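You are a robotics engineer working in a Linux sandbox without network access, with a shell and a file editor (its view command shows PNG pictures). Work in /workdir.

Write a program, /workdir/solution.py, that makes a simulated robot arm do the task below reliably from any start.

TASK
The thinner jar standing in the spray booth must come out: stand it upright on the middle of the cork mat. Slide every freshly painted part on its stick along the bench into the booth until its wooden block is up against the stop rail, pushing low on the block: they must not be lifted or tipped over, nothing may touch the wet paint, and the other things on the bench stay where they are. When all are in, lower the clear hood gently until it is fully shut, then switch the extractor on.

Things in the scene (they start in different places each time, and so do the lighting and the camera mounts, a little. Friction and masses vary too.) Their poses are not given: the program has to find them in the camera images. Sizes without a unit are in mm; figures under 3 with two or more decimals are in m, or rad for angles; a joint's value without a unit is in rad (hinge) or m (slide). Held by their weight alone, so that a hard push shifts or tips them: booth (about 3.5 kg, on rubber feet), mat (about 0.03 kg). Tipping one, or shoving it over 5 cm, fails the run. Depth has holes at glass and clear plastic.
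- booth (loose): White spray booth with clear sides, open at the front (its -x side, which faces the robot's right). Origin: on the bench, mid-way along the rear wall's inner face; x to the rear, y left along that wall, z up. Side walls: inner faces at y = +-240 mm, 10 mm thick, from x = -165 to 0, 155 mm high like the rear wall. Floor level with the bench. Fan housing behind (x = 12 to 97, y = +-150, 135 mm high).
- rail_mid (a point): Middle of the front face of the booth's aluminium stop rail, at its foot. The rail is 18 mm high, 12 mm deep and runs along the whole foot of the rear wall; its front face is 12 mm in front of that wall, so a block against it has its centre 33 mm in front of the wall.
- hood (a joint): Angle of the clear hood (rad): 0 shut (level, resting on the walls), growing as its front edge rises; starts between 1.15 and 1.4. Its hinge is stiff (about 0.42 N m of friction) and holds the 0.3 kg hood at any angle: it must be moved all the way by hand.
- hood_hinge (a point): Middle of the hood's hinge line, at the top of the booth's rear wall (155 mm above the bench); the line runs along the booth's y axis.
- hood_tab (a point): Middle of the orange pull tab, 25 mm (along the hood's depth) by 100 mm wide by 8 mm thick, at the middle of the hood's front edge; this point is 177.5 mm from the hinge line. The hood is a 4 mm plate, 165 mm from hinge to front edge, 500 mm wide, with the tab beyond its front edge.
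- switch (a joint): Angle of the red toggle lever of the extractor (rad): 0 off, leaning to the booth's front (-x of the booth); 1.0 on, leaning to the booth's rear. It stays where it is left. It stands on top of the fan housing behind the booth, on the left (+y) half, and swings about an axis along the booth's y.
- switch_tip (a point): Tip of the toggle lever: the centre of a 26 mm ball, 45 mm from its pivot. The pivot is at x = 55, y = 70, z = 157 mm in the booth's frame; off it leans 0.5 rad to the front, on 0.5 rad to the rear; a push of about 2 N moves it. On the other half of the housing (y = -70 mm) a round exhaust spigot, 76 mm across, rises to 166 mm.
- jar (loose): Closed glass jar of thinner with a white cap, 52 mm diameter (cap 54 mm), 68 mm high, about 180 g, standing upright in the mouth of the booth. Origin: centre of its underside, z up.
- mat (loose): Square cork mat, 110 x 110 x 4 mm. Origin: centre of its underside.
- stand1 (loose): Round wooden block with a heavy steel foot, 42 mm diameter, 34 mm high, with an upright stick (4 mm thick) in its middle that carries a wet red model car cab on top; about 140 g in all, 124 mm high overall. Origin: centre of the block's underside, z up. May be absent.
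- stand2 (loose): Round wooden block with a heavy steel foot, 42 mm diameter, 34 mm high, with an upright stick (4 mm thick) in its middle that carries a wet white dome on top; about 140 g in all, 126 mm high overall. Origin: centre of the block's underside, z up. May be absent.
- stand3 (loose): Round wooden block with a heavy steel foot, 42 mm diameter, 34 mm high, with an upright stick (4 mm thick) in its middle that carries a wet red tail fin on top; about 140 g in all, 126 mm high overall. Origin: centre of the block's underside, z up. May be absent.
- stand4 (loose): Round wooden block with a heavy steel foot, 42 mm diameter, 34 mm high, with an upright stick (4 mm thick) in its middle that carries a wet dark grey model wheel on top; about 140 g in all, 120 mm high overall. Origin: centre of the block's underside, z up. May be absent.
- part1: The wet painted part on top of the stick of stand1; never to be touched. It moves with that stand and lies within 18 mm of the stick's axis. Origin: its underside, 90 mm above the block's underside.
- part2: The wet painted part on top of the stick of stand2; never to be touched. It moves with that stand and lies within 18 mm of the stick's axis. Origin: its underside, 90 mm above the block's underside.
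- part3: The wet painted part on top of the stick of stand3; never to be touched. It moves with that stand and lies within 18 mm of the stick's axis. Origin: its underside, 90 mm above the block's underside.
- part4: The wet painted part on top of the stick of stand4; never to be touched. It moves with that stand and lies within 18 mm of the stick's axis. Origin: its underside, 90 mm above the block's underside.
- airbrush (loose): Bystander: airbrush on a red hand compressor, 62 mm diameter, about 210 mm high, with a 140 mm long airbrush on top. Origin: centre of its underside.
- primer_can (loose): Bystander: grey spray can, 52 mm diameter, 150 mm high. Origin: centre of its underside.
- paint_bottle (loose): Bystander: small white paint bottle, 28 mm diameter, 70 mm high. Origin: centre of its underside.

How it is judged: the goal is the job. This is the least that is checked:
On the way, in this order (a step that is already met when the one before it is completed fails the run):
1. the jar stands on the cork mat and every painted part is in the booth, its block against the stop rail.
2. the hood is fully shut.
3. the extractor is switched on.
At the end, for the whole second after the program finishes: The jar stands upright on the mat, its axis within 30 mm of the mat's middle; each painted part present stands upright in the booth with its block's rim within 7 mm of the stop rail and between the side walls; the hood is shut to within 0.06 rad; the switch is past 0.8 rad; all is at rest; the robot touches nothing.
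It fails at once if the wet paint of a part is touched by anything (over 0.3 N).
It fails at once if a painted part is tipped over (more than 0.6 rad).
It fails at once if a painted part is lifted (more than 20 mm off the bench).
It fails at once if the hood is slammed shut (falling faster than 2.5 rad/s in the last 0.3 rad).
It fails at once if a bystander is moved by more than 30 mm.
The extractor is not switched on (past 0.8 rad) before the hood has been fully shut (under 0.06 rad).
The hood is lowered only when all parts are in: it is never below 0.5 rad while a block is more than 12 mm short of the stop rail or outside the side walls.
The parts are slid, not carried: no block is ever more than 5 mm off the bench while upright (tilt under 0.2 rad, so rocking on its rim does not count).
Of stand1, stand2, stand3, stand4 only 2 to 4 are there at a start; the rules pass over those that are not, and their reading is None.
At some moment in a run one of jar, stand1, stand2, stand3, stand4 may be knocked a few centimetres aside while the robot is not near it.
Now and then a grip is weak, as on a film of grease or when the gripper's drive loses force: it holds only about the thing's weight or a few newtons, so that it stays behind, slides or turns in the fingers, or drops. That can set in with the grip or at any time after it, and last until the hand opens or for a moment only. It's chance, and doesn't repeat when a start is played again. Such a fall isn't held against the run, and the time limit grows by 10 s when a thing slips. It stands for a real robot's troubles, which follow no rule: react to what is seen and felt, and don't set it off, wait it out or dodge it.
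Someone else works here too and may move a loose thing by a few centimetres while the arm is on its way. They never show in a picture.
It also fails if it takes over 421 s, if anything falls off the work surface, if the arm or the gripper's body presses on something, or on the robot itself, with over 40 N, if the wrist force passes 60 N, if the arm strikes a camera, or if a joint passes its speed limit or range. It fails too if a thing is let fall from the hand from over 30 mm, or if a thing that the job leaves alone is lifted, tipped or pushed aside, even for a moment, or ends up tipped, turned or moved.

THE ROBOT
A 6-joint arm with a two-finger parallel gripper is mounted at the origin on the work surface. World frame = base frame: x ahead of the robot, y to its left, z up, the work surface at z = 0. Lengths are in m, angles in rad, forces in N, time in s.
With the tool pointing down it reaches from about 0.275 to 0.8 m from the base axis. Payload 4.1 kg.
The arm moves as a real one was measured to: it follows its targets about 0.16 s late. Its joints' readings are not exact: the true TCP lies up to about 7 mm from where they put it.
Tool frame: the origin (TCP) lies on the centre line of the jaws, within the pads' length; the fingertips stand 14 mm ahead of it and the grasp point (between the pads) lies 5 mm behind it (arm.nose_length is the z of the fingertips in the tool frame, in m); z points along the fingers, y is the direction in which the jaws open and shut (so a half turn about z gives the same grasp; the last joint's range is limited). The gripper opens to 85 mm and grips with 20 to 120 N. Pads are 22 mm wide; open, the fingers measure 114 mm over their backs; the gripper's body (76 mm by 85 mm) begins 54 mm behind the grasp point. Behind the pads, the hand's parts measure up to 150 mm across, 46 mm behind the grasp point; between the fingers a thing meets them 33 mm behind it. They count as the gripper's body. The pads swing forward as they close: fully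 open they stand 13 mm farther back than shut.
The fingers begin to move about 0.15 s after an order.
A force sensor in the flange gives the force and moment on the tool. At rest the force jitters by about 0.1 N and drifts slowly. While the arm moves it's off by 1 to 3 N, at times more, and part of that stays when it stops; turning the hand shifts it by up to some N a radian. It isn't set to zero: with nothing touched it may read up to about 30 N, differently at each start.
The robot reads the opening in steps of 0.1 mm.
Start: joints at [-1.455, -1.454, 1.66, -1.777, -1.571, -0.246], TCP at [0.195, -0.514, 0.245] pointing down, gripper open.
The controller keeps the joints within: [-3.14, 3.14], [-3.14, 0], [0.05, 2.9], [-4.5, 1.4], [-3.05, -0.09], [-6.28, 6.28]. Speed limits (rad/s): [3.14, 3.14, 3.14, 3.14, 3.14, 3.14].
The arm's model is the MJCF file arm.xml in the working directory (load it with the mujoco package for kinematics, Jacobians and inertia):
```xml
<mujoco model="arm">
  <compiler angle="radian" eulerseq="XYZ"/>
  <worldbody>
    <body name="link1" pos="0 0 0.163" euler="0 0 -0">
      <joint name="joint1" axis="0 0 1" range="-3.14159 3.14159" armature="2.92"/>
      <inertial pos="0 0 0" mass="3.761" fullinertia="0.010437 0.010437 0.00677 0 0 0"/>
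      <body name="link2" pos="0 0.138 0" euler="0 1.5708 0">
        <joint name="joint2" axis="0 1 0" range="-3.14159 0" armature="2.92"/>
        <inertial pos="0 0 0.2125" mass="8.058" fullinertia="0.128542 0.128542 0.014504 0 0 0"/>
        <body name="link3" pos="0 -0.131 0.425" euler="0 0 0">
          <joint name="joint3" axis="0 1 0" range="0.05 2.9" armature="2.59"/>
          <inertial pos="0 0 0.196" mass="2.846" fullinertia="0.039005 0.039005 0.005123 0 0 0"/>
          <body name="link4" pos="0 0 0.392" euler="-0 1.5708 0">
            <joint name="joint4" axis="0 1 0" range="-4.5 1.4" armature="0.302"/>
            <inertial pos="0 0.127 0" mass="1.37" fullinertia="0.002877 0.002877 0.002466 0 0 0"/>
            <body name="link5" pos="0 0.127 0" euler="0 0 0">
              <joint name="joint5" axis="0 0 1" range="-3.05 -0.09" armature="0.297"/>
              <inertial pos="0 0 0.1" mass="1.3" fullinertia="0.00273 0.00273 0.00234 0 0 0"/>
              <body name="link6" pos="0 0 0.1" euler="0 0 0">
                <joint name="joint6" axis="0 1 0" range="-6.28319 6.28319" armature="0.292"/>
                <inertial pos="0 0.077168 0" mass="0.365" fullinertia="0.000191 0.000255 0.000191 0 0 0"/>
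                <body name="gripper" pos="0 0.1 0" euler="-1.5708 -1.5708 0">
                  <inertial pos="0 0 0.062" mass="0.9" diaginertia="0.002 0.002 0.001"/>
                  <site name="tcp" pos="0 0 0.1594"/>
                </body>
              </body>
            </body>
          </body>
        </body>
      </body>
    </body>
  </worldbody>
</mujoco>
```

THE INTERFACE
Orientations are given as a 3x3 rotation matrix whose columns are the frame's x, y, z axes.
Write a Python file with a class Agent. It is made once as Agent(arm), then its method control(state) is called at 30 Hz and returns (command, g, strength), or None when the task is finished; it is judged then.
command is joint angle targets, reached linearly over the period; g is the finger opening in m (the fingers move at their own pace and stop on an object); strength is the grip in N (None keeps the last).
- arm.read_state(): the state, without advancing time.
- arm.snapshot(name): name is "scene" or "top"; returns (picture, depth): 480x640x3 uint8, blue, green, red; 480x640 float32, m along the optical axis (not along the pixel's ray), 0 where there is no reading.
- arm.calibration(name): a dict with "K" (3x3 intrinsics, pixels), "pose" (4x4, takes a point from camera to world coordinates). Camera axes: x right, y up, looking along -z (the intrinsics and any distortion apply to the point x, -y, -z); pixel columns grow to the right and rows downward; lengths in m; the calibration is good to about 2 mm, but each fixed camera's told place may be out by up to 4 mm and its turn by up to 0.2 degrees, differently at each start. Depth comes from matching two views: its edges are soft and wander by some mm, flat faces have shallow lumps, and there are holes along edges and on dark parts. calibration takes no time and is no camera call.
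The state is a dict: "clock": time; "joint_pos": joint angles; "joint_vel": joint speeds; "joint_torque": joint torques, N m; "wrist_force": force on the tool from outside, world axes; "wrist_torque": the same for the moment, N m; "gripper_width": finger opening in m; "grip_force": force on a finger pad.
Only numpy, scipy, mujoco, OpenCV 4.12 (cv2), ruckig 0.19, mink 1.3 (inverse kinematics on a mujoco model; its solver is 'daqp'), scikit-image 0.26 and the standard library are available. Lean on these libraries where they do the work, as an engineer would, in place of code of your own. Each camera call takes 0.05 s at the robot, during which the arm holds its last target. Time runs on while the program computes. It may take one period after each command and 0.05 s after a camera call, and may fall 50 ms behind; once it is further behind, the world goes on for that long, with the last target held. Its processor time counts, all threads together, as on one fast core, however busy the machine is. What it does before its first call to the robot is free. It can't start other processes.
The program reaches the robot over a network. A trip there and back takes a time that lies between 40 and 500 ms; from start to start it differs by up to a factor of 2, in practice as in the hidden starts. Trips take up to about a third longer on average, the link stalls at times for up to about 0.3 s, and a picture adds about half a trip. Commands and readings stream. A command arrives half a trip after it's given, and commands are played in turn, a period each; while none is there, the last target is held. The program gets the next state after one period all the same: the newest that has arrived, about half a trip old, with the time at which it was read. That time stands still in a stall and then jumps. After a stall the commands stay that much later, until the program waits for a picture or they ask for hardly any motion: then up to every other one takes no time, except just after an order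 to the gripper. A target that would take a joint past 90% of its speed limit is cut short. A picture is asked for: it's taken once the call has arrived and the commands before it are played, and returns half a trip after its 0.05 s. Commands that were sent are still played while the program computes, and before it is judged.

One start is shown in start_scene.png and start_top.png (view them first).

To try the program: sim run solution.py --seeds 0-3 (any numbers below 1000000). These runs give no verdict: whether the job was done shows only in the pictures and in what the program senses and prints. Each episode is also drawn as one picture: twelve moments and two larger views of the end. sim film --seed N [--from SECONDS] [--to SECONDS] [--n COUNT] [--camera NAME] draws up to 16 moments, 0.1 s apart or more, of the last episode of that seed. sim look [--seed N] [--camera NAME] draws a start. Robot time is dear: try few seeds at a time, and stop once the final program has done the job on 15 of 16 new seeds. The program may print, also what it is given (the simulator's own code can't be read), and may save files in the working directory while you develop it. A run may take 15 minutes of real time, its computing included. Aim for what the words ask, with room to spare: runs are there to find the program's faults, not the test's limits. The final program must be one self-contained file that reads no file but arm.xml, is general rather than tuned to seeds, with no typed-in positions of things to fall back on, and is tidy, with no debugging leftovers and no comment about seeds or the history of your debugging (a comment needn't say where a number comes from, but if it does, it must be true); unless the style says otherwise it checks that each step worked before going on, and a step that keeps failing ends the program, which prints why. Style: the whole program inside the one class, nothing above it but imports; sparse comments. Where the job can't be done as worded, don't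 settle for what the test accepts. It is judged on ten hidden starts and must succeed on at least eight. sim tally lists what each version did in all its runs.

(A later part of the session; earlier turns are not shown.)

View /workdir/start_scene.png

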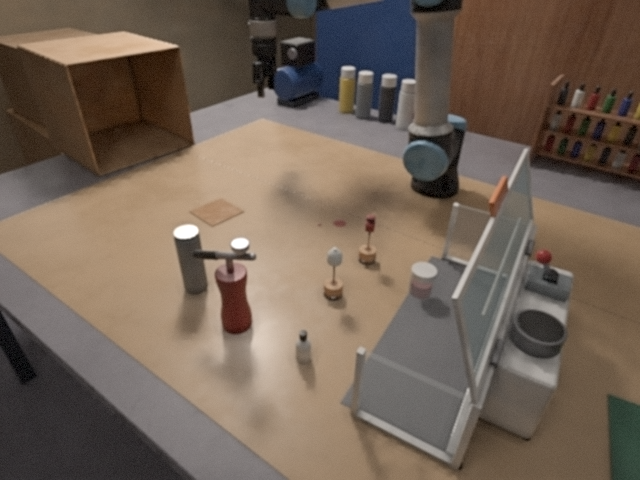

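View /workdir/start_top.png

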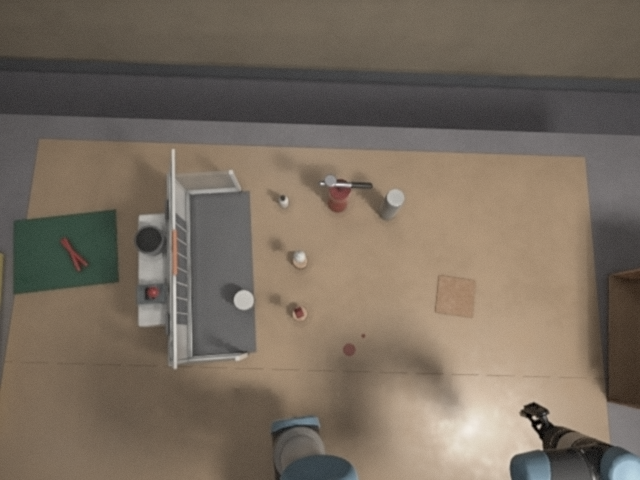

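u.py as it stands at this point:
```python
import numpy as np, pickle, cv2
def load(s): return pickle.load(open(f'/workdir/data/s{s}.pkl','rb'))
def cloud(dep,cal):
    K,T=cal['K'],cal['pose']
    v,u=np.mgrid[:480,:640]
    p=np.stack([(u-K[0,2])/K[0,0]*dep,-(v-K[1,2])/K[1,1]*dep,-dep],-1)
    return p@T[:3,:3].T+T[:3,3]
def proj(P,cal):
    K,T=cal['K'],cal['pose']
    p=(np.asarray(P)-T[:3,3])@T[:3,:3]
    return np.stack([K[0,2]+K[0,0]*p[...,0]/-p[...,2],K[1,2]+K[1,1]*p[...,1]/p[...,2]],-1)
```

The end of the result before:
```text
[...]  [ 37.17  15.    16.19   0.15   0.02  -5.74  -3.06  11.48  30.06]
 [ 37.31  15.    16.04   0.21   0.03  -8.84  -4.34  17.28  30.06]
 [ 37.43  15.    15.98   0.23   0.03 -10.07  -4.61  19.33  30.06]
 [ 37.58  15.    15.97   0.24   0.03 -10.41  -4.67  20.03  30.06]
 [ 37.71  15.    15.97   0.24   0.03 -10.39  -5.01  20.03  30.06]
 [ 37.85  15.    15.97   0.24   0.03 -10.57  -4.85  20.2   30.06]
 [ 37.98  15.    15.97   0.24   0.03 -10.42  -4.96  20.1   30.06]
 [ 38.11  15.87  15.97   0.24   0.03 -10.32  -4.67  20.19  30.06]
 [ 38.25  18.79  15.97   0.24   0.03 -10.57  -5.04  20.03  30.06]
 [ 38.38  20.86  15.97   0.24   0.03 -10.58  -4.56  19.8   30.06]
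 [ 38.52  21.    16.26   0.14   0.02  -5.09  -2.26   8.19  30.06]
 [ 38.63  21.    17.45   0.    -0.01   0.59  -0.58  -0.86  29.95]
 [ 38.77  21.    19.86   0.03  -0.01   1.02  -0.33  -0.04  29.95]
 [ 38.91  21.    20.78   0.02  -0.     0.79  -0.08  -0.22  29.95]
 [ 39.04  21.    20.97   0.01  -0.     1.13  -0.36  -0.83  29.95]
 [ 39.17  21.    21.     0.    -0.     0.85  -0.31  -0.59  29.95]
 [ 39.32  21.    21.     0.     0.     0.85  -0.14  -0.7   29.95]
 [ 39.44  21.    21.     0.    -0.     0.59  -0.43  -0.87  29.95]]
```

```bash
cd /workdir; cat > solution.py <<'E'
import itertools

import cv2
import mink
import mujoco
import numpy as np
import ruckig
from scipy import ndimage
from scipy.optimize import least_squares, linear_sum_assignment
from scipy.spatial import cKDTree
from scipy.spatial.transform import Rotation


class Agent:
    """Clears the jar, pushes the stands into the booth, shuts the hood, switches on."""

    DT = 1 / 30
    UP = np.array([0.0, 0.0, 1.0])
    TRAVEL_Z = 0.20
    OPEN = 0.085
    PAD_HALF = 0.011
    FORK = 0.030  # the half-open fingertips cradle a round block and centre it
    PUSH_PITCH = np.radians(56)  # leans the hand's body away from the paint
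    SKIM = 0.0035  # fingertips above the bench while pushing
    BLOCK_RADIUS = 0.021
    SEAT_X = -0.033
    JAR_HEIGHT = 0.068
    JAR_GRIP_Z = 0.048
    JAR_LIFT = 0.145
    HINGE_Z = 0.155
    BALL_Z = 0.1965
    BALL_THROW = 0.043

    def __init__(self, arm):
        self.arm = arm
        self.model = mujoco.MjModel.from_xml_path("arm.xml")
        self.data = mujoco.MjData(self.model)
        self.ik = mink.Configuration(self.model)
        self.ik_task = mink.FrameTask("tcp", "site", 1.0, 0.5)
        self.ik_limits = [mink.ConfigurationLimit(self.model)]
        self.opening = self.OPEN
        self.cameras = {}
        self.booth = self.hood = self.jar = self.mat = self.stands = self.clutter = None
        self.seats = []
        self.height_error = self.rail_error = None
        self.job = self.run()

    def control(self, state):
        self.state = state
        try:
            return next(self.job), self.opening, 30.0
        except StopIteration:
            return None
        except RuntimeError as why:
            print(f"Stopped at {state['clock']:.0f} s: {why}")
            return None

    # ---- the job ----

    def run(self):
        self.ik.update(self.state["joint_pos"])
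        self.p, self.R = self.tcp()
        self.home = self.p.copy()
        self.jaw_sign = np.sign(-self.R[0, 1])
        yield from self.survey()

        for _ in range(len(self.stands) + 8):
            yield from self.repeat(self.move_jar, self.jar_on_mat, "the jar is not on the mat")
            if not self.waiting():
                break
            yield from self.push_stand()
            yield from self.survey()
        else:
            raise RuntimeError("the parts could not all be brought to the rail")

        self.hood_felt = self.switch_felt = False
        yield from self.repeat(self.lower_hood, self.hood_shut, "the hood does not shut")
        self.ball_off = self.find_ball()
        yield from self.repeat(self.flip_switch, self.switch_on, "the switch does not go on")
        yield from self.repeat(self.move_jar, self.jar_on_mat, "the jar is not on the mat")
        print(f"Done at {self.state['clock']:.0f} s with {len(self.stands)} parts in the booth.")

    def repeat(self, step, done, complaint):
        for _ in range(4):
            if done():
                return
            yield from step()
            yield from self.survey()
        if not done():
            raise RuntimeError(complaint)

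    def jar_on_mat(self):
        return np.linalg.norm(self.jar - self.mat) < 0.015

    def hood_shut(self):
        return self.hood_felt and self.hood < 0.12

    def switch_on(self):
        return self.switch_felt and (self.find_ball() - self.ball_off) @ self.inward() > self.BALL_THROW - 0.006

    def waiting(self):
        """Indices of the stands not yet at the rail, the nearest to it first."""
        depth = self.to_booth(self.stands)[:, 0]
        return [i for i in np.argsort(-depth)
                if depth[i] < self.SEAT_X - 0.010
                or not any(np.linalg.norm(self.stands[i] - seat) < 0.018 for seat in self.seats)]

    # ---- jar ----

    def move_jar(self):
        self.opening = self.OPEN
        p, R = self.plan_grasp()
        yield from self.travel(self.jar - 0.11 * self.inward(), R)
        yield from self.glance()
        p, R = self.plan_grasp()
        axis = R[:, 2]
        above = self.back_along(p, R, self.JAR_GRIP_Z + self.JAR_LIFT)
        yield from self.move(above, R)
        yield from self.move(self.back_along(p, R, self.JAR_HEIGHT + 0.014), R, 0.15)
        if (yield from self.creep(axis, 0.020, 0.004)):
            print("A finger met the jar's cap; looking again.")
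            return (yield from self.move(above, R))
        yield from self.move(p, R, 0.04)
        yield from self.set_opening(0.0)
        if self.holding():
            yield from self.move(above, R, 0.12)
        if self.holding():
            yield from self.carry_jar(above - self.JAR_LIFT * self.UP - self.jar, p - self.jar)
        else:
            print("The jar is not in the hand; looking again.")
        yield from self.set_opening(self.OPEN)
        yield from self.move(self.back_along(self.p, R, self.TRAVEL_Z), R, 0.2)

    def carry_jar(self, lean, grip):
        away = (self.mat - self.cameras["top"][1][:3, 3]) * [1, 1, 0]
        beyond = self.mat + 0.06 * away / np.linalg.norm(away)  # leaves the mat in view
        for spot in (self.plan_detour(self.jar + lean - grip, beyond), beyond):
            yield from self.move(spot + grip + self.JAR_LIFT * self.UP, self.R, 0.2)
        yield from self.settle()
        if not self.holding():
            return print("The jar slipped from the hand; looking again.")
        mat = self.find_mat(*self.capture("top", 1))
        self.mat = self.mat if mat is None else mat
        # The slow stretch is long enough for a jar that has slid down in the fingers.
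        yield from self.move(self.mat + grip + 0.042 * self.UP, self.R, 0.12)
        yield from self.settle()
        if self.holding():
            yield from self.creep(-self.UP, 0.046, 0.004)

    def holding(self):
        return 0.046 < self.state["gripper_width"] < 0.060

    def plan_grasp(self):
        points = self.obstacles(with_jar=False)
        options = []
        for lean, turn in itertools.product((0, 0.15, 0.3, 0.45), (0, 0.4, -0.4, 0.8, -0.8, 1.3, -1.3)):
            R = self.hand(self.booth[2] + turn, np.pi / 2 - lean)
            p = self.jar + self.JAR_GRIP_Z * self.UP + 0.008 * R[:, 2] * [1, 1, 0]
            gaps = [self.clearance(self.back_along(p, R, z), R, self.OPEN, points) for z in (p[2], 0.12, 0.2)]
            options.append((min(*gaps, 0.035) - 0.02 * lean - 0.005 * abs(turn), min(gaps), p, R))
        _, gap, p, R = max(options, key=lambda option: option[0])
        if gap < 0.003:
            raise RuntimeError("there is no room to grasp the jar")
        return p, R

    def plan_detour(self, start, goal):
        """A corner for the jar's route such that it passes over nothing."""
        tree = cKDTree(self.obstacles(with_jar=False)[:, :2])

        def merit(via):
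            route = np.vstack([np.linspace(start, via, 15)[3:], np.linspace(via, goal, 30)])
            gaps = np.minimum(tree.query(route[:, :2])[0], 0.08)
            return gaps.min() + gaps.mean() - 0.03 * (np.linalg.norm(via - start) + np.linalg.norm(goal - via))

        steps = np.arange(-0.16, 0.161, 0.02)
        corners = [start + [dx, dy, 0] for dx in steps for dy in steps]
        return max((c for c in corners if self.to_booth(c)[0] < -0.18 and np.linalg.norm(c) > 0.33), key=merit)

    # ---- stands ----

    def push_stand(self):
        self.opening = self.FORK
        index = max(self.waiting(), key=lambda i: (self.plan_push(i)[0] > 0.008, self.to_booth(self.stands[i])[0]))
        for _ in range(3):
            gap, slot, headings = self.plan_push(index)
            if gap < 0.002:
                raise RuntimeError("there is no room to push a part")
            if (yield from self.get_behind(index, headings[0])):
                yield from self.slide(self.stands[index], slot, headings)
                return

    def get_behind(self, index, heading):
        """Brings the fork down behind a block; False if something moved meanwhile."""
        planned = np.vstack([self.stands, self.jar])
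        p, R = self.fork(self.stands[index], heading, 0.018)
        yield from self.travel(self.back_along(p, R, self.TRAVEL_Z), R)
        for z in (self.TRAVEL_Z, 0.065):
            yield from self.move(self.back_along(p, R, z), R, 0.2)
            seen = yield from self.glance()
            moved = np.linalg.norm(np.vstack([self.stands, self.jar]) - planned, axis=1).max()
            if moved > 0.014 or index not in seen:
                print("The scene has changed; planning the push again.")
                return False
        p, R = self.fork(self.stands[index], heading, 0.018)
        margin = 0.010 if self.height_error is None else 0.005
        yield from self.move(p + (margin - self.SKIM) * self.UP, R, 0.08)
        if not (yield from self.creep(-self.UP, margin + 0.010, 0.003)):
            raise RuntimeError("the fingertips do not feel the bench")
        self.height_error = (self.height_error or 0.0) + self.p[2] - (p[2] - self.SKIM)
        yield from self.move(self.p + self.SKIM * self.UP, R, 0.03)
        return True

    def slide(self, start, slot, headings):
        self.seats = [seat for seat in self.seats if np.linalg.norm(seat - start) > 0.03]
        margin = 0.016 if self.rail_error is None else 0.008
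        length = np.linalg.norm(slot - start)
        along = (slot - start) / length if length > 0.02 else self.inward()
        stop = slot + ((self.rail_error or 0.0) - margin) * along
        ahead = max((stop - start) @ along, 0.0)
        yield from self.settle()
        rest = self.state["wrist_force"]

        def blocked():
            return np.linalg.norm(self.state["wrist_force"] - rest) > 12

        if ahead > 0.012:
            yield from self.move(*self.fork(start + 0.012 * along, headings[0]), 0.025, blocked)
            yield from self.follow(
                lambda u: self.fork(start + (0.012 + u * (ahead - 0.012)) * along, np.interp(u, (0, 1), headings)),
                max(ahead, 0.15 * np.ptp(headings)), 0.07, blocked, 0.1)
        else:
            yield from self.move(*self.fork(stop, headings[0]), 0.025, blocked)
        if not blocked() and (yield from self.creep(along, margin + 0.018, 0.002, rest)):
            heading = self.R[:, 2] * [1, 1, 0] / np.cos(self.PUSH_PITCH)
            seat = self.p * [1, 1, 0] + self.fork_reach() * heading
            self.rail_error = self.to_booth(seat)[0] - self.SEAT_X
            self.seats.append(seat)
        else:
            print("The block did not meet the rail as expected; looking again.")
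        yield from self.move(self.p - 0.012 * along, self.R, 0.03)
        yield from self.move(self.back_along(self.p, self.R, self.TRAVEL_Z), self.R, 0.25)

    def fork_reach(self):
        """Level distance from the TCP to the axis of a cradled block."""
        return (self.arm.nose_length * np.cos(self.PUSH_PITCH) + self.PAD_HALF * np.sin(self.PUSH_PITCH)
                + np.sqrt(self.BLOCK_RADIUS ** 2 - (self.FORK / 2) ** 2))

    def fork(self, block, heading, gap=0.0):
        z = self.arm.nose_length * np.sin(self.PUSH_PITCH) + self.PAD_HALF * np.cos(self.PUSH_PITCH)
        z += self.SKIM + (self.height_error or 0.0)
        back = (self.fork_reach() + gap) * np.array([np.cos(heading), np.sin(heading), 0])
        return block - back + z * self.UP, self.hand(heading, self.PUSH_PITCH)

    def rank_slots(self, index):
        """Places along the rail, best first: straight pushes that leave room for the other parts."""
        local = self.to_booth(self.stands)
        if local[index, 0] > -0.13:
            return [local[index, 1]]
        outside = [index] + [i for i in range(len(local)) if i != index and local[i, 0] <= -0.13]
        grid = np.linspace(-0.135, 0.135, 19)
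        places = list(local[:, 1])
        cost = 0.0
        for i, y in zip(outside, np.meshgrid(*[grid] * len(outside), indexing="ij", sparse=True)):
            places[i] = y
            cost = cost + np.arctan2(y - local[i, 1], self.SEAT_X - local[i, 0]) ** 2
        for a, b in itertools.combinations(places, 2):
            cost = cost + 1000 * np.maximum(0.088 - np.abs(a - b), 0) ** 2
        return grid[np.argsort(cost.reshape(len(grid), -1).min(axis=1))[:8]]

    def plan_push(self, index):
        """The least clearance, the block's place at the rail and the hand's first and last heading."""
        start = self.stands[index]
        points = self.obstacles(skip_stand=index)
        loose = cKDTree(self.obstacles(skip_stand=index, with_booth=False)[:, :2])
        plans = []
        for y in self.rank_slots(index):
            slot = self.from_booth([self.SEAT_X, y, 0])
            run = self.to_booth(slot) - self.to_booth(start)
            line = self.booth[2] + np.arctan2(run[1], max(run[0], 0.02))

            def gap(u, turn, standoff=0.0):
                return self.clearance(*self.fork(start + u * (slot - start), line + turn, standoff), self.FORK, points)

            turns = (0, 0.15, -0.15, 0.3, -0.3, 0.45, -0.45)
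            first = max(turns, key=lambda t: min(gap(0, t, 0.018), gap(0, t), 0.04) - 0.02 * abs(t))
            last = max(turns, key=lambda t: min(gap(0.8, t), gap(1, t), 0.025) - 0.02 * abs(t))
            if run[0] < 0.06:
                last = first
            least = min(gap(0, first, 0.018), *(gap(u, first + u * (last - first)) for u in np.linspace(0, 1, 12)))
            if run[0] > 0.06:
                least = min(least, loose.query(np.linspace(start, slot, 40)[8:, :2])[0].min() - self.BLOCK_RADIUS)
            plans.append((least, slot, (line + first, line + last)))
            if least > 0.015:
                break
        return max(plans, key=lambda plan: plan[0])

    # ---- hood and switch ----

    def lower_hood(self):
        self.opening = 0.02
        R = self.hand(self.booth[2], np.pi / 2)

        def pose(angle):
            """The fingertips' front edge on the upper face of the tab."""
            c, s = np.cos(angle), np.sin(angle)
            x = -0.175 * c + 0.007 * s + self.PAD_HALF
            z = self.HINGE_Z + 0.175 * s + 0.007 * c + self.arm.nose_length
            return self.felt(self.from_booth([x, 0, z])), R

        first, last = self.hood + 0.15, 0.08
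        top = pose(first)[0] + 0.05 * self.UP
        yield from self.travel(top, R, top[2])
        yield from self.move(*pose(first), 0.1)
        yield from self.settle()
        rest = self.state["wrist_force"]

        def jammed():
            return np.linalg.norm(self.state["wrist_force"] - rest) > 15

        yield from self.follow(lambda u: pose(first + u * (last - first)), 0.175 * (first - last), 0.045, jammed, 0.1)
        self.hood_felt = not jammed() and (yield from self.creep(-self.UP, 0.030, 0.003))
        yield from self.move(self.p + 0.06 * self.UP, R, 0.1)

    def flip_switch(self):
        self.opening = 0.008
        R = self.hand(self.booth[2], np.pi / 2)
        inward = self.inward()
        down = (self.arm.nose_length - 0.011) * self.UP
        touching = self.felt(self.ball_off - (0.013 + self.PAD_HALF) * inward + down)
        start = touching - 0.018 * inward
        yield from self.travel(start, R, start[2] + 0.06)
        yield from self.move(start, R, 0.1)
        yield from self.move(touching + (self.BALL_THROW - 0.013) * inward, R, 0.03)
        self.switch_felt = yield from self.creep(inward, 0.028, 0.002)
        yield from self.move(self.p - 0.015 * inward, R, 0.05)
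        yield from self.move(self.p + 0.06 * self.UP, R, 0.15)

    def felt(self, p):
        """A point seen on the booth, corrected by where the bench and the rail were felt."""
        return p + (self.rail_error or 0.0) * self.inward() + (self.height_error or 0.0) * self.UP

    # ---- motion ----

    def tcp(self):
        self.data.qpos[:] = self.state["joint_pos"]
        mujoco.mj_kinematics(self.model, self.data)
        site = self.data.site("tcp")
        return site.xpos.copy(), site.xmat.reshape(3, 3).copy()

    def hand(self, heading, pitch):
        """Fingers pointing along the heading and down by the pitch, jaws level."""
        c, s = np.cos(heading), np.sin(heading)
        z = np.array([c * np.cos(pitch), s * np.cos(pitch), -np.sin(pitch)])
        y = self.jaw_sign * np.array([-s, c, 0])
        return np.column_stack([np.cross(y, z), y, z])

    @staticmethod
    def back_along(p, R, z):
        return p + R[:, 2] * (z - p[2]) / R[2, 2]

    def aim(self, p, R):
        self.ik_task.set_target(mink.SE3.from_rotation_and_translation(mink.SO3.from_matrix(R), p))
        for _ in range(2):
            step = mink.solve_ik(self.ik, [self.ik_task], 1.0, "daqp", damping=1e-6, limits=self.ik_limits)
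            self.ik.integrate_inplace(step, 1.0)
        if np.linalg.norm(self.ik_task.compute_error(self.ik)) > 0.003:
            raise RuntimeError(f"{np.round(p, 3)} is out of reach")
        self.p, self.R = p, R
        return self.ik.q

    def follow(self, pose, length, speed, stop=None, acceleration=0.8):
        """Runs pose(u) from u = 0 to 1; on stop(), returns to where the hand was then."""
        if length < 1e-4:
            return
        profile = ruckig.InputParameter(1)
        profile.target_position = [length]
        profile.max_velocity, profile.max_acceleration, profile.max_jerk = [speed], [acceleration], [5.0]
        timing = ruckig.Trajectory(1)
        ruckig.Ruckig(1).calculate(profile, timing)
        for t in np.arange(self.DT, timing.duration + self.DT, self.DT):
            if stop and stop():
                return (yield from self.move(*self.tcp()))
            yield self.aim(*pose(timing.at_time(min(t, timing.duration))[0][0] / length))

    def move(self, p, R, speed=0.45, stop=None):
        p0, R0 = self.p, self.R
        turn = Rotation.from_matrix(R @ R0.T).as_rotvec()
        length = max(np.linalg.norm(p - p0), 0.3 * np.linalg.norm(turn))
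        yield from self.follow(lambda u: (p0 + u * (p - p0), Rotation.from_rotvec(u * turn).as_matrix() @ R0),
                               length, speed, stop)

    def travel(self, p, R, z=TRAVEL_Z):
        """Goes to the point at height z over p, clear of what stands on the bench."""
        if self.p[2] < self.TRAVEL_Z - 0.01:
            yield from self.move(self.back_along(self.p, self.R, self.TRAVEL_Z), self.R, 0.25)
        goal = np.array([p[0], p[1], z])
        if z > self.TRAVEL_Z + 0.05:
            yield from self.move(self.from_booth([-0.33, self.to_booth(p)[1], z]), R)
        yield from self.move(goal, R)

    def settle(self):
        for _ in range(90):
            yield self.ik.q
            if np.abs(self.state["joint_pos"] - self.ik.q).max() < 4e-4:
                return

    def set_opening(self, width):
        yield from self.settle()
        self.opening = width
        began = self.state["clock"]
        while self.state["clock"] < began + 1.6:
            yield self.ik.q

    def creep(self, direction, distance, speed, rest=None):
        """Feels along a direction; True, with the hand at the contact, if something resists."""
        yield from self.settle()
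        start, R = self.p, self.R
        limit = 6 if rest is None else 9
        rest = self.state["wrist_force"] if rest is None else rest
        history = [(rest - self.state["wrist_force"]) @ direction] * 24
        sent, deadline = 0.0, self.state["clock"] + 3 * distance / speed + 2
        while self.state["clock"] < deadline:
            gone = (self.tcp()[0] - start) @ direction
            resistance = (rest - self.state["wrist_force"]) @ direction
            if resistance > min(np.mean(history[-24:-10]) + 2.8, limit):
                yield self.aim(start + (gone - 0.0002) * direction, R)
                return True
            if gone > distance - 0.0003:
                break
            history.append(resistance)
            # The lead over the measured position bounds the force, however late the readings are.
            sent = min(sent + speed * self.DT, gone + 0.55 * speed, distance)
            yield self.aim(start + sent * direction, R)
        return False

    # ---- geometry ----

    def inward(self):
        return np.array([np.cos(self.booth[2]), np.sin(self.booth[2]), 0])

    def to_booth(self, points, booth=None):
        x, y, yaw = self.booth if booth is None else booth
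        return (np.asarray(points) - [x, y, 0]) @ Rotation.from_euler("z", yaw).as_matrix()

    def from_booth(self, points):
        return Rotation.from_euler("z", self.booth[2]).apply(points) + [*self.booth[:2], 0]

    @staticmethod
    def box_distance(points, low, high):
        out = np.maximum(np.asarray(low) - points, points - np.asarray(high))
        return np.linalg.norm(np.maximum(out, 0), axis=-1) + np.minimum(out.max(axis=-1), 0)

    @staticmethod
    def hand_boxes(opening):
        """Fingers, knuckles, body and wrist as (low, high) corners in the tool frame."""
        slabs = ((0.012, opening / 2 + 0.015, -0.03, 0.014), (0.020, 0.075, -0.07, -0.025),
                 (0.038, 0.043, -0.16, -0.059), (0.048, 0.048, -0.32, -0.16))
        return [((-x, -y, back), (x, y, front)) for x, y, back, front in slabs]

    def clearance(self, p, R, opening, points):
        local = (points - p) @ R
        return min(self.box_distance(local, *box).min() for box in self.hand_boxes(opening))

    def obstacles(self, skip_stand=None, with_jar=True, with_booth=True):
        def ring(centre, radius, z):
            angles = np.linspace(0, 2 * np.pi, 12, endpoint=False)
            return centre + np.column_stack([radius * np.cos(angles), radius * np.sin(angles), np.full(12, z)])

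        parts = [self.clutter]
        for i, stand in enumerate(self.stands):
            if i != skip_stand:
                shape = ((0.021, 0.015), (0.021, 0.034), (0.002, 0.06), (0.018, 0.09), (0.018, 0.108), (0.018, 0.126))
                parts += [ring(stand, radius, z) for radius, z in shape]
        if with_jar:
            parts += [ring(self.jar, 0.027, z) for z in (0.03, 0.072)]
        if with_booth:
            sides = itertools.product(np.linspace(-0.165, 0, 9), (-0.24, 0.24), np.linspace(0.02, self.HINGE_Z, 7))
            rear = itertools.product([0], np.linspace(-0.24, 0.24, 17), (0.05, 0.1, self.HINGE_Z))
            hood = [(-r * np.cos(self.hood), y, self.HINGE_Z + r * np.sin(self.hood))
                    for r, half in ((0.08, 0.25), (0.165, 0.25), (0.19, 0.05))
                    for y in np.arange(-half, half + 0.001, 0.025)]
            parts.append(self.from_booth([*sides, *rear, *hood]))
        return np.vstack(parts)

    # ---- perception ----

    def survey(self):
        """Withdraws the arm and finds everything."""
        if self.booth is not None:
            yield from self.travel(self.home, self.hand(self.booth[2], np.pi / 2), self.home[2])
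        for _ in range(3):
            yield from self.settle()
            picture, top = self.capture("top", 3)
            scene = self.capture("scene", 1)[1]
            self.find_booth(top, scene)
            points = self.loose_points(top)
            jar = self.find_jar(points, len(top))
            stands = self.find_stands(points, len(top), jar)
            mat = self.find_mat(picture, top)
            self.picture = picture
            shut_in = self.hood < 0.5 and self.stands is not None
            counted = 2 <= len(stands) <= 4 and (self.stands is None or len(stands) >= len(self.stands))
            if jar is not None and mat is not None and (counted or shut_in):
                self.jar, self.mat = jar, mat
                self.stands = self.stands if shut_in else stands
                self.clutter = self.find_clutter(points)
                yield self.ik.q
                return
        raise RuntimeError("cannot see " + ("the jar upright" if jar is None else "the mat" if mat is None
                                            else "every part upright"))

    def glance(self):
        """Updates what can be seen past the arm; returns the indices of the stands seen from above."""
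        yield from self.settle()
        top = self.capture("top", 2)[1]
        points = self.loose_points(top)
        jar = self.find_jar(points, len(top))
        self.jar = self.jar if jar is None else jar
        seen = self.match(self.find_stands(points, len(top), self.jar))
        if len(seen) < len(self.stands):
            points = self.loose_points(self.capture("scene", 1)[1])
            for i, stand in self.match(self.find_stands(points, 1, self.jar)).items():
                if i not in seen and np.linalg.norm(stand - self.stands[i]) > 0.02:
                    self.stands[i] = stand
        for i, stand in seen.items():
            self.stands[i] = stand
        yield self.ik.q
        return set(seen)

    def match(self, found):
        gaps = np.minimum(np.linalg.norm(self.stands[:, None] - found[None], axis=2), 0.08)
        return {i: found[j] for i, j in zip(*linear_sum_assignment(gaps)) if gaps[i, j] < 0.08}

    def capture(self, name, frames):
        """The mean picture, and a world point per frame and pixel: NaN at holes and on the robot."""
        shots = [self.arm.snapshot(name) for _ in range(frames)]
        depth = np.array([shot[1] for shot in shots])
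        depth[depth == 0] = np.nan
        if name not in self.cameras:
            calibration = self.arm.calibration(name)
            self.cameras[name] = calibration["K"], np.array(calibration["pose"])
            self.level(name, self.unproject(name, depth))
        depth[:, self.robot_mask(name)] = np.nan
        return np.mean([shot[0] for shot in shots], axis=0, dtype=np.float32), self.unproject(name, depth)

    def rays(self, name, u, v):
        K, pose = self.cameras[name]
        return np.stack([(u - K[0, 2]) / K[0, 0], (K[1, 2] - v) / K[1, 1], -np.ones_like(u)], axis=-1) @ pose[:3, :3].T

    def unproject(self, name, depth):
        v, u = np.indices(depth.shape[1:], dtype=float)
        return self.cameras[name][1][:3, 3] + self.rays(name, u, v) * depth[..., None]

    def on_plane(self, u, v, z):
        """Where the top camera's pixels meet the plane at height z."""
        eye, rays = self.cameras["top"][1][:3, 3], self.rays("top", np.asarray(u, float), np.asarray(v, float))
        return eye + rays * (z - eye[2]) / rays[..., 2:]

    def project(self, name, points):
        """Pixels of the points, and their scale in pixels per metre."""
        K, pose = self.cameras[name]
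        local = (points - pose[:3, 3]) @ pose[:3, :3]
        scale = K[0, 0] / np.maximum(-local[:, 2], 0.05)
        return K[:2, 2] + local[:, :2] * [1, -1] * scale[:, None], scale

    def level(self, name, cloud):
        """Corrects a camera's tilt and height so that the bench lies at z = 0."""
        points = cloud.reshape(-1, 3)[::5]
        points = points[(np.abs(points[:, 2]) < 0.018) & (points[:, 0] > 0.1) & (np.hypot(*points.T[:2]) < 0.85)]
        for _ in range(3):
            design = np.column_stack([points[:, :2], np.ones(len(points))])
            plane = np.linalg.lstsq(design, points[:, 2], rcond=None)[0]
            points = points[np.abs(design @ plane - points[:, 2]) < 0.008]
        pose = self.cameras[name][1]
        pose[:3, :3] = Rotation.from_rotvec([-plane[1], plane[0], 0]).as_matrix() @ pose[:3, :3]
        pose[2, 3] -= plane @ [pose[0, 3], pose[1, 3], 1]

    def robot_mask(self, name):
        p, R = self.tcp()
        mask = np.zeros((480, 640), np.uint8)
        joints = list(self.data.xpos)
        joints.insert(3, joints[2] + 0.425 * self.data.xmat[2].reshape(3, 3)[:, 2])
        for a, b, radius in zip(joints, joints[1:], (0.11, 0.1, 0.095, 0.095, 0.08, 0.08, 0.08, 0.065)):
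            for pixel, scale in zip(*self.project(name, np.linspace(a, b, 12))):
                cv2.circle(mask, pixel.astype(int).tolist(), int(radius * scale), 1, -1)
        for low, high in self.hand_boxes(self.state["gripper_width"]):
            corners = np.array(list(itertools.product(*zip(np.subtract(low, 0.012), np.add(high, 0.012)))))
            cv2.fillConvexPoly(mask, cv2.convexHull(self.project(name, p + corners @ R.T)[0].astype(np.int32)), 1)
        return mask > 0

    def find_booth(self, top, scene):
        """Fits the rear wall, fan housing and spigot to both clouds, and reads the hood's angle."""
        def misfit(booth, points):
            local = self.to_booth(points, booth)
            spigot = np.maximum(np.hypot(local[:, 0] - 0.055, local[:, 1] + 0.07) - 0.038, local[:, 2] - 0.166)
            return np.min([self.box_distance(local, (0, -0.25, -1), (0.012, 0.25, self.HINGE_Z)),
                           self.box_distance(local, (0, -0.15, -1), (0.097, 0.15, 0.135)), spigot], axis=0)

        booth = self.guess_booth(top[0]) if self.booth is None else self.booth
        points = np.vstack([top.reshape(-1, 3)[::2], scene.reshape(-1, 3)[::2]])
        points = points[(points[:, 2] > 0.03) & (np.hypot(*(points[:, :2] - booth[:2]).T) < 0.35)]
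        for band in (0.04, 0.012):
            x, y, z = self.to_booth(points, booth).T
            near = points[(np.abs(misfit(booth, points)) < band) & (z < 0.15) & ((z < 0.125) | (x < 0.015) | (y < 0.02))]
            if len(near) < 300:
                raise RuntimeError("cannot see the booth")
            near = near[::1 + len(near) // 3000]
            booth = least_squares(misfit, booth, args=(near,), loss="cauchy", f_scale=0.003).x
        if self.booth is None or np.linalg.norm((booth - self.booth) * [1, 1, 0.15]) > 0.015:
            self.booth, self.rail_error = booth, None

        x, y, z = (self.to_booth(points) - self.HINGE_Z * self.UP).T
        edge = (np.abs(np.hypot(x, z) - 0.17) < 0.025) & (np.abs(y) < 0.2) & (z > -0.015) & (x < 0.02)
        if edge.sum() < 20:
            raise RuntimeError("cannot see the hood")
        self.hood = np.median(np.arctan2(z[edge], -x[edge]))

    @staticmethod
    def guess_booth(cloud):
        """From the fan housing's top, the largest patch at its height; the booth opens to the right."""
        x, y, z = np.moveaxis(cloud, -1, 0)
        patch = ndimage.binary_opening((z > 0.11) & (z < 0.18) & (x > 0.2) & (np.hypot(x, y) < 0.95), iterations=3)
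        labels, count = ndimage.label(patch)
        if not count:
            raise RuntimeError("cannot see the booth")
        housing = cloud[labels == np.bincount(labels[patch]).argmax()]
        centre, (a, b), degrees = cv2.minAreaRect(housing[:, :2].astype(np.float32))
        yaw = np.radians(degrees + 90 * (a > b)) % np.pi
        return np.array([centre[0] - 0.055 * np.cos(yaw), centre[1] - 0.055 * np.sin(yaw), yaw])

    def loose_points(self, cloud):
        """Points above the bench that do not belong to the booth."""
        points = cloud[(cloud[..., 2] > 0.018) & (cloud[..., 2] < 0.3)]
        points = points[np.hypot(*points.T[:2]) < 0.95]
        x, y, z = self.to_booth(points).T
        within = (x > -0.2) & (x < 0.13) & (np.abs(y) < 0.275)
        return points[~(within & ((x > -0.014) | (np.abs(y) > 0.22) | (z > 0.14)))]

    @staticmethod
    def centre_on(points, guess, radius):
        for _ in range(5):
            near = points[np.hypot(*(points - guess).T[:2]) < radius]
            guess = near.mean(axis=0) * [1, 1, 0]
        return guess

    def find_jar(self, points, frames):
        cap = points[(points[:, 2] > 0.056) & (points[:, 2] < 0.082) & (np.hypot(*points.T[:2]) < 0.85)]
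        if len(cap) == 0:
            return None
        counts = cKDTree(cap[:, :2]).query_ball_point(cap[::4, :2], 0.028, return_length=True)
        if counts.max() < 190 * frames:
            return None
        return self.centre_on(cap, cap[::4][counts.argmax()], 0.036)

    def find_stands(self, points, frames, jar):
        """Small clusters at the height of the paint with nothing taller beside them."""
        if jar is not None:
            points = points[np.hypot(*(points - jar).T[:2]) > 0.034]
        tall = cKDTree(points[points[:, 2] > 0.14, :2])
        paint = points[(points[:, 2] > 0.075) & (points[:, 2] < 0.135) & (np.hypot(*points.T[:2]) < 0.8)]
        paint = paint[tall.query(paint[:, :2])[0] > 0.035]
        stands = []
        while len(paint):
            counts = cKDTree(paint[:, :2]).query_ball_point(paint[:, :2], 0.015, return_length=True)
            if counts.max() < 4 * frames:
                break
            centre = self.centre_on(paint, paint[counts.argmax()], 0.02)
            paint = paint[np.hypot(*(paint - centre).T[:2]) > 0.03]
            stands.append(self.centre_on(points, centre, 0.028))
        return np.reshape(stands, (-1, 3))

    def find_clutter(self, points):
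        known = cKDTree(np.vstack([self.stands, self.jar])[:, :2])
        cells, counts = np.unique(np.round(points[known.query(points[:, :2])[0] > 0.042] / 0.012), axis=0,
                                  return_counts=True)
        return cells[counts >= 4] * 0.012

    def find_mat(self, picture, cloud):
        """The flat square of the right size that is redder than the bench."""
        redness = cv2.GaussianBlur(np.log((picture[..., 2] + 1) / (picture[..., 1] + 1)), (0, 0), 1)
        coarse = ndimage.median_filter(redness[::8, ::8], 13)
        redness -= cv2.resize(coarse, redness.shape[::-1])
        flat = ~(np.abs(cloud[0, ..., 2]) > 0.02)
        best, best_error = None, 0.02
        for threshold in (0.018, 0.026, 0.036):
            patch = cv2.morphologyEx(((redness > threshold) & flat).astype(np.uint8), cv2.MORPH_OPEN, np.ones((3, 3)))
            for outline in cv2.findContours(patch, cv2.RETR_EXTERNAL, cv2.CHAIN_APPROX_SIMPLE)[0]:
                corners = self.on_plane(*outline[:, 0].T, 0.004)[:, :2].astype(np.float32)
                centre, sides, _ = cv2.minAreaRect(corners)
                error = np.abs(np.subtract(sides, 0.11)).sum()
                if error < best_error and np.hypot(*centre) < 0.85 and cv2.contourArea(corners) > 0.006:
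                    best, best_error = np.array([*centre, 0.0]), error
        return best

    def find_ball(self):
        """The red ball of the switch, in the latest survey's picture."""
        _, green, red = np.moveaxis(self.picture, -1, 0)
        v, u = np.nonzero(red > 1.45 * green + 5)
        points = self.on_plane(u, v, self.BALL_Z)
        x, y, _ = self.to_booth(points).T
        ball = points[(np.abs(x - 0.055) < 0.05) & (np.abs(y - 0.07) < 0.03)]
        if len(ball) < 15:
            raise RuntimeError("cannot see the switch")
        return np.array([*cv2.minEnclosingCircle(ball[:, :2].astype(np.float32))[0], self.BALL_Z])
E
cat > off.py <<'E'
from u import *
import time, solution
np.set_printoptions(precision=0,suppress=True,linewidth=200)
class Arm:
    nose_length=.014
    def __init__(s,d): s.d=d; s.k=0
    def snapshot(s,c): s.k+=1; return s.d[c][s.k%3]
    def calibration(s,c): return s.d[c+'_cal']
for s in range(12):
    d=load(s); a=solution.Agent(Arm(d)); a.state=d['st']; t=time.time(); next(a.job); next(a.job); t=time.time()-t
    print(s,'t%.2f'%t,'booth',a.booth*1e3,'hood %.2f'%a.hood,'jar',a.jar[:2]*1e3,'mat',a.mat[:2]*1e3,'ball',a.to_booth(a.find_ball())*1e3,len(a.clutter))
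    print('   top',(a.stands[:,:2]*1e3).round().tolist())
    print('   scn',(a.find_stands(a.loose_points(a.capture('scene',1)[1]),1,a.jar)[:,:2]*1e3).round().tolist())
    t=time.time(); p,R=a.plan_grasp(); print('   grasp',R[:,2]*100,R[:,1]*100,'via',a.plan_detour(a.jar,a.mat)*1e3,'t%.2f'%(time.time()-t))
    a.jar=a.mat
    while a.waiting():
        t=time.time(); i=a.waiting()[0]; g,sl,h=a.plan_push(i); print('   push',a.to_booth(a.stands[i])[:2]*1e3,a.to_booth(sl)[:2]*1e3,'gap %.0f'%(g*1e3),np.degrees(np.array(h)-a.booth[2]),'t%.2f'%(time.time()-t)); a.stands[i]=sl; a.seats.append(sl)
E
OMP_NUM_THREADS=1 python off.py
```

```text
0 t0.30 booth [ 562.  328. 1448.] hood 1.26 jar [466. 177.] mat [ 543. -423.] ball [ 37.  65. 196.] 382
   top [[578.0, 41.0], [423.0, 44.0], [597.0, -203.0], [436.0, -225.0]]
   scn [[577.0, 40.0], [418.0, 40.0], [594.0, -210.0], [434.0, -235.0], [-443.0, 439.0], [-457.0, 446.0], [-589.0, 272.0], [594.0, -210.0], [705.0, -145.0]]
   grasp [   0.    0. -100.] [-99.  12.   0.] via [486. 137.   0.] t0.04
   push [-283.  -51.] [-33. -45.] gap 37 [1. 1.] t0.02
   push [-298.  103.] [-33. 135.] gap 35 [7. 7.] t0.01
   push [-523. -100.] [ -33. -135.] gap 24 [-4.  5.] t0.01
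   push [-564.   57.] [-33.   0.] gap -9 [ -6. -32.] t0.11
1 t0.23 booth [ 561.  361. 1672.] hood 1.22 jar [590. 195.] mat [ 508. -423.] ball [ 38.  74. 196.] 419
   top [[428.0, -194.0], [436.0, 23.0], [605.0, -188.0]]
   scn [[446.0, 25.0], [607.0, -189.0], [439.0, -195.0], [446.0, 25.0], [607.0, -189.0], [238.0, 331.0], [726.0, -191.0], [376.0, -17.0], [251.0, 332.0], [651.0, -146.0]]
   grasp [   0.    0. -100.] [-77.  64.   0.] via [530.  55.   0.] t0.04
   push [-323.  158.] [-33. 135.] gap 31 [21.  4.] t0.01
   push [-539.  188.] [-33. -60.] gap -7 [-26. -26.] t0.10
   push [-551.   12.] [-33.  75.] gap 18 [ 7. 16.] t0.09
2 t0.23 booth [ 549.  331. 1474.] hood 1.31 jar [491. 171.] mat [ 477. -430.] ball [ 36.  68. 196.] 397
   top [[593.0, 51.0], [600.0, -215.0], [427.0, 26.0], [430.0, -212.0]]
   scn [[601.0, 52.0], [597.0, -213.0], [429.0, -211.0], [428.0, 28.0], [-16.0, 308.0], [597.0, -214.0]]
   grasp [   0.    0. -100.] [-100.   10.    0.] via [531.  11.   0.] t0.04
   push [-275.  -71.] [-33. -45.] gap 54 [6. 6.] t0.02
   push [-316.   92.] [-33. 135.] gap 34 [9. 9.] t0.01
   push [-539. -104.] [ -33. -105.] gap 7 [-26.  17.] t0.11
   push [-552.   66.] [-33.  45.] gap 21 [-2. -2.] t0.02
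Traceback (most recent call last):
  File "/workdir/off.py", line 11, in <module>
    print(s,'t%.2f'%t,'booth',a.booth*1e3,'hood %.2f'%a.hood,'jar',a.jar[:2]*1e3,'mat',a.mat[:2]*1e3,'ball',a.to_booth(a.find_ball())*1e3,len(a.clutter))
                                                                   ~~~~~^^^^
TypeError: 'NoneType' object is not subscriptable
```

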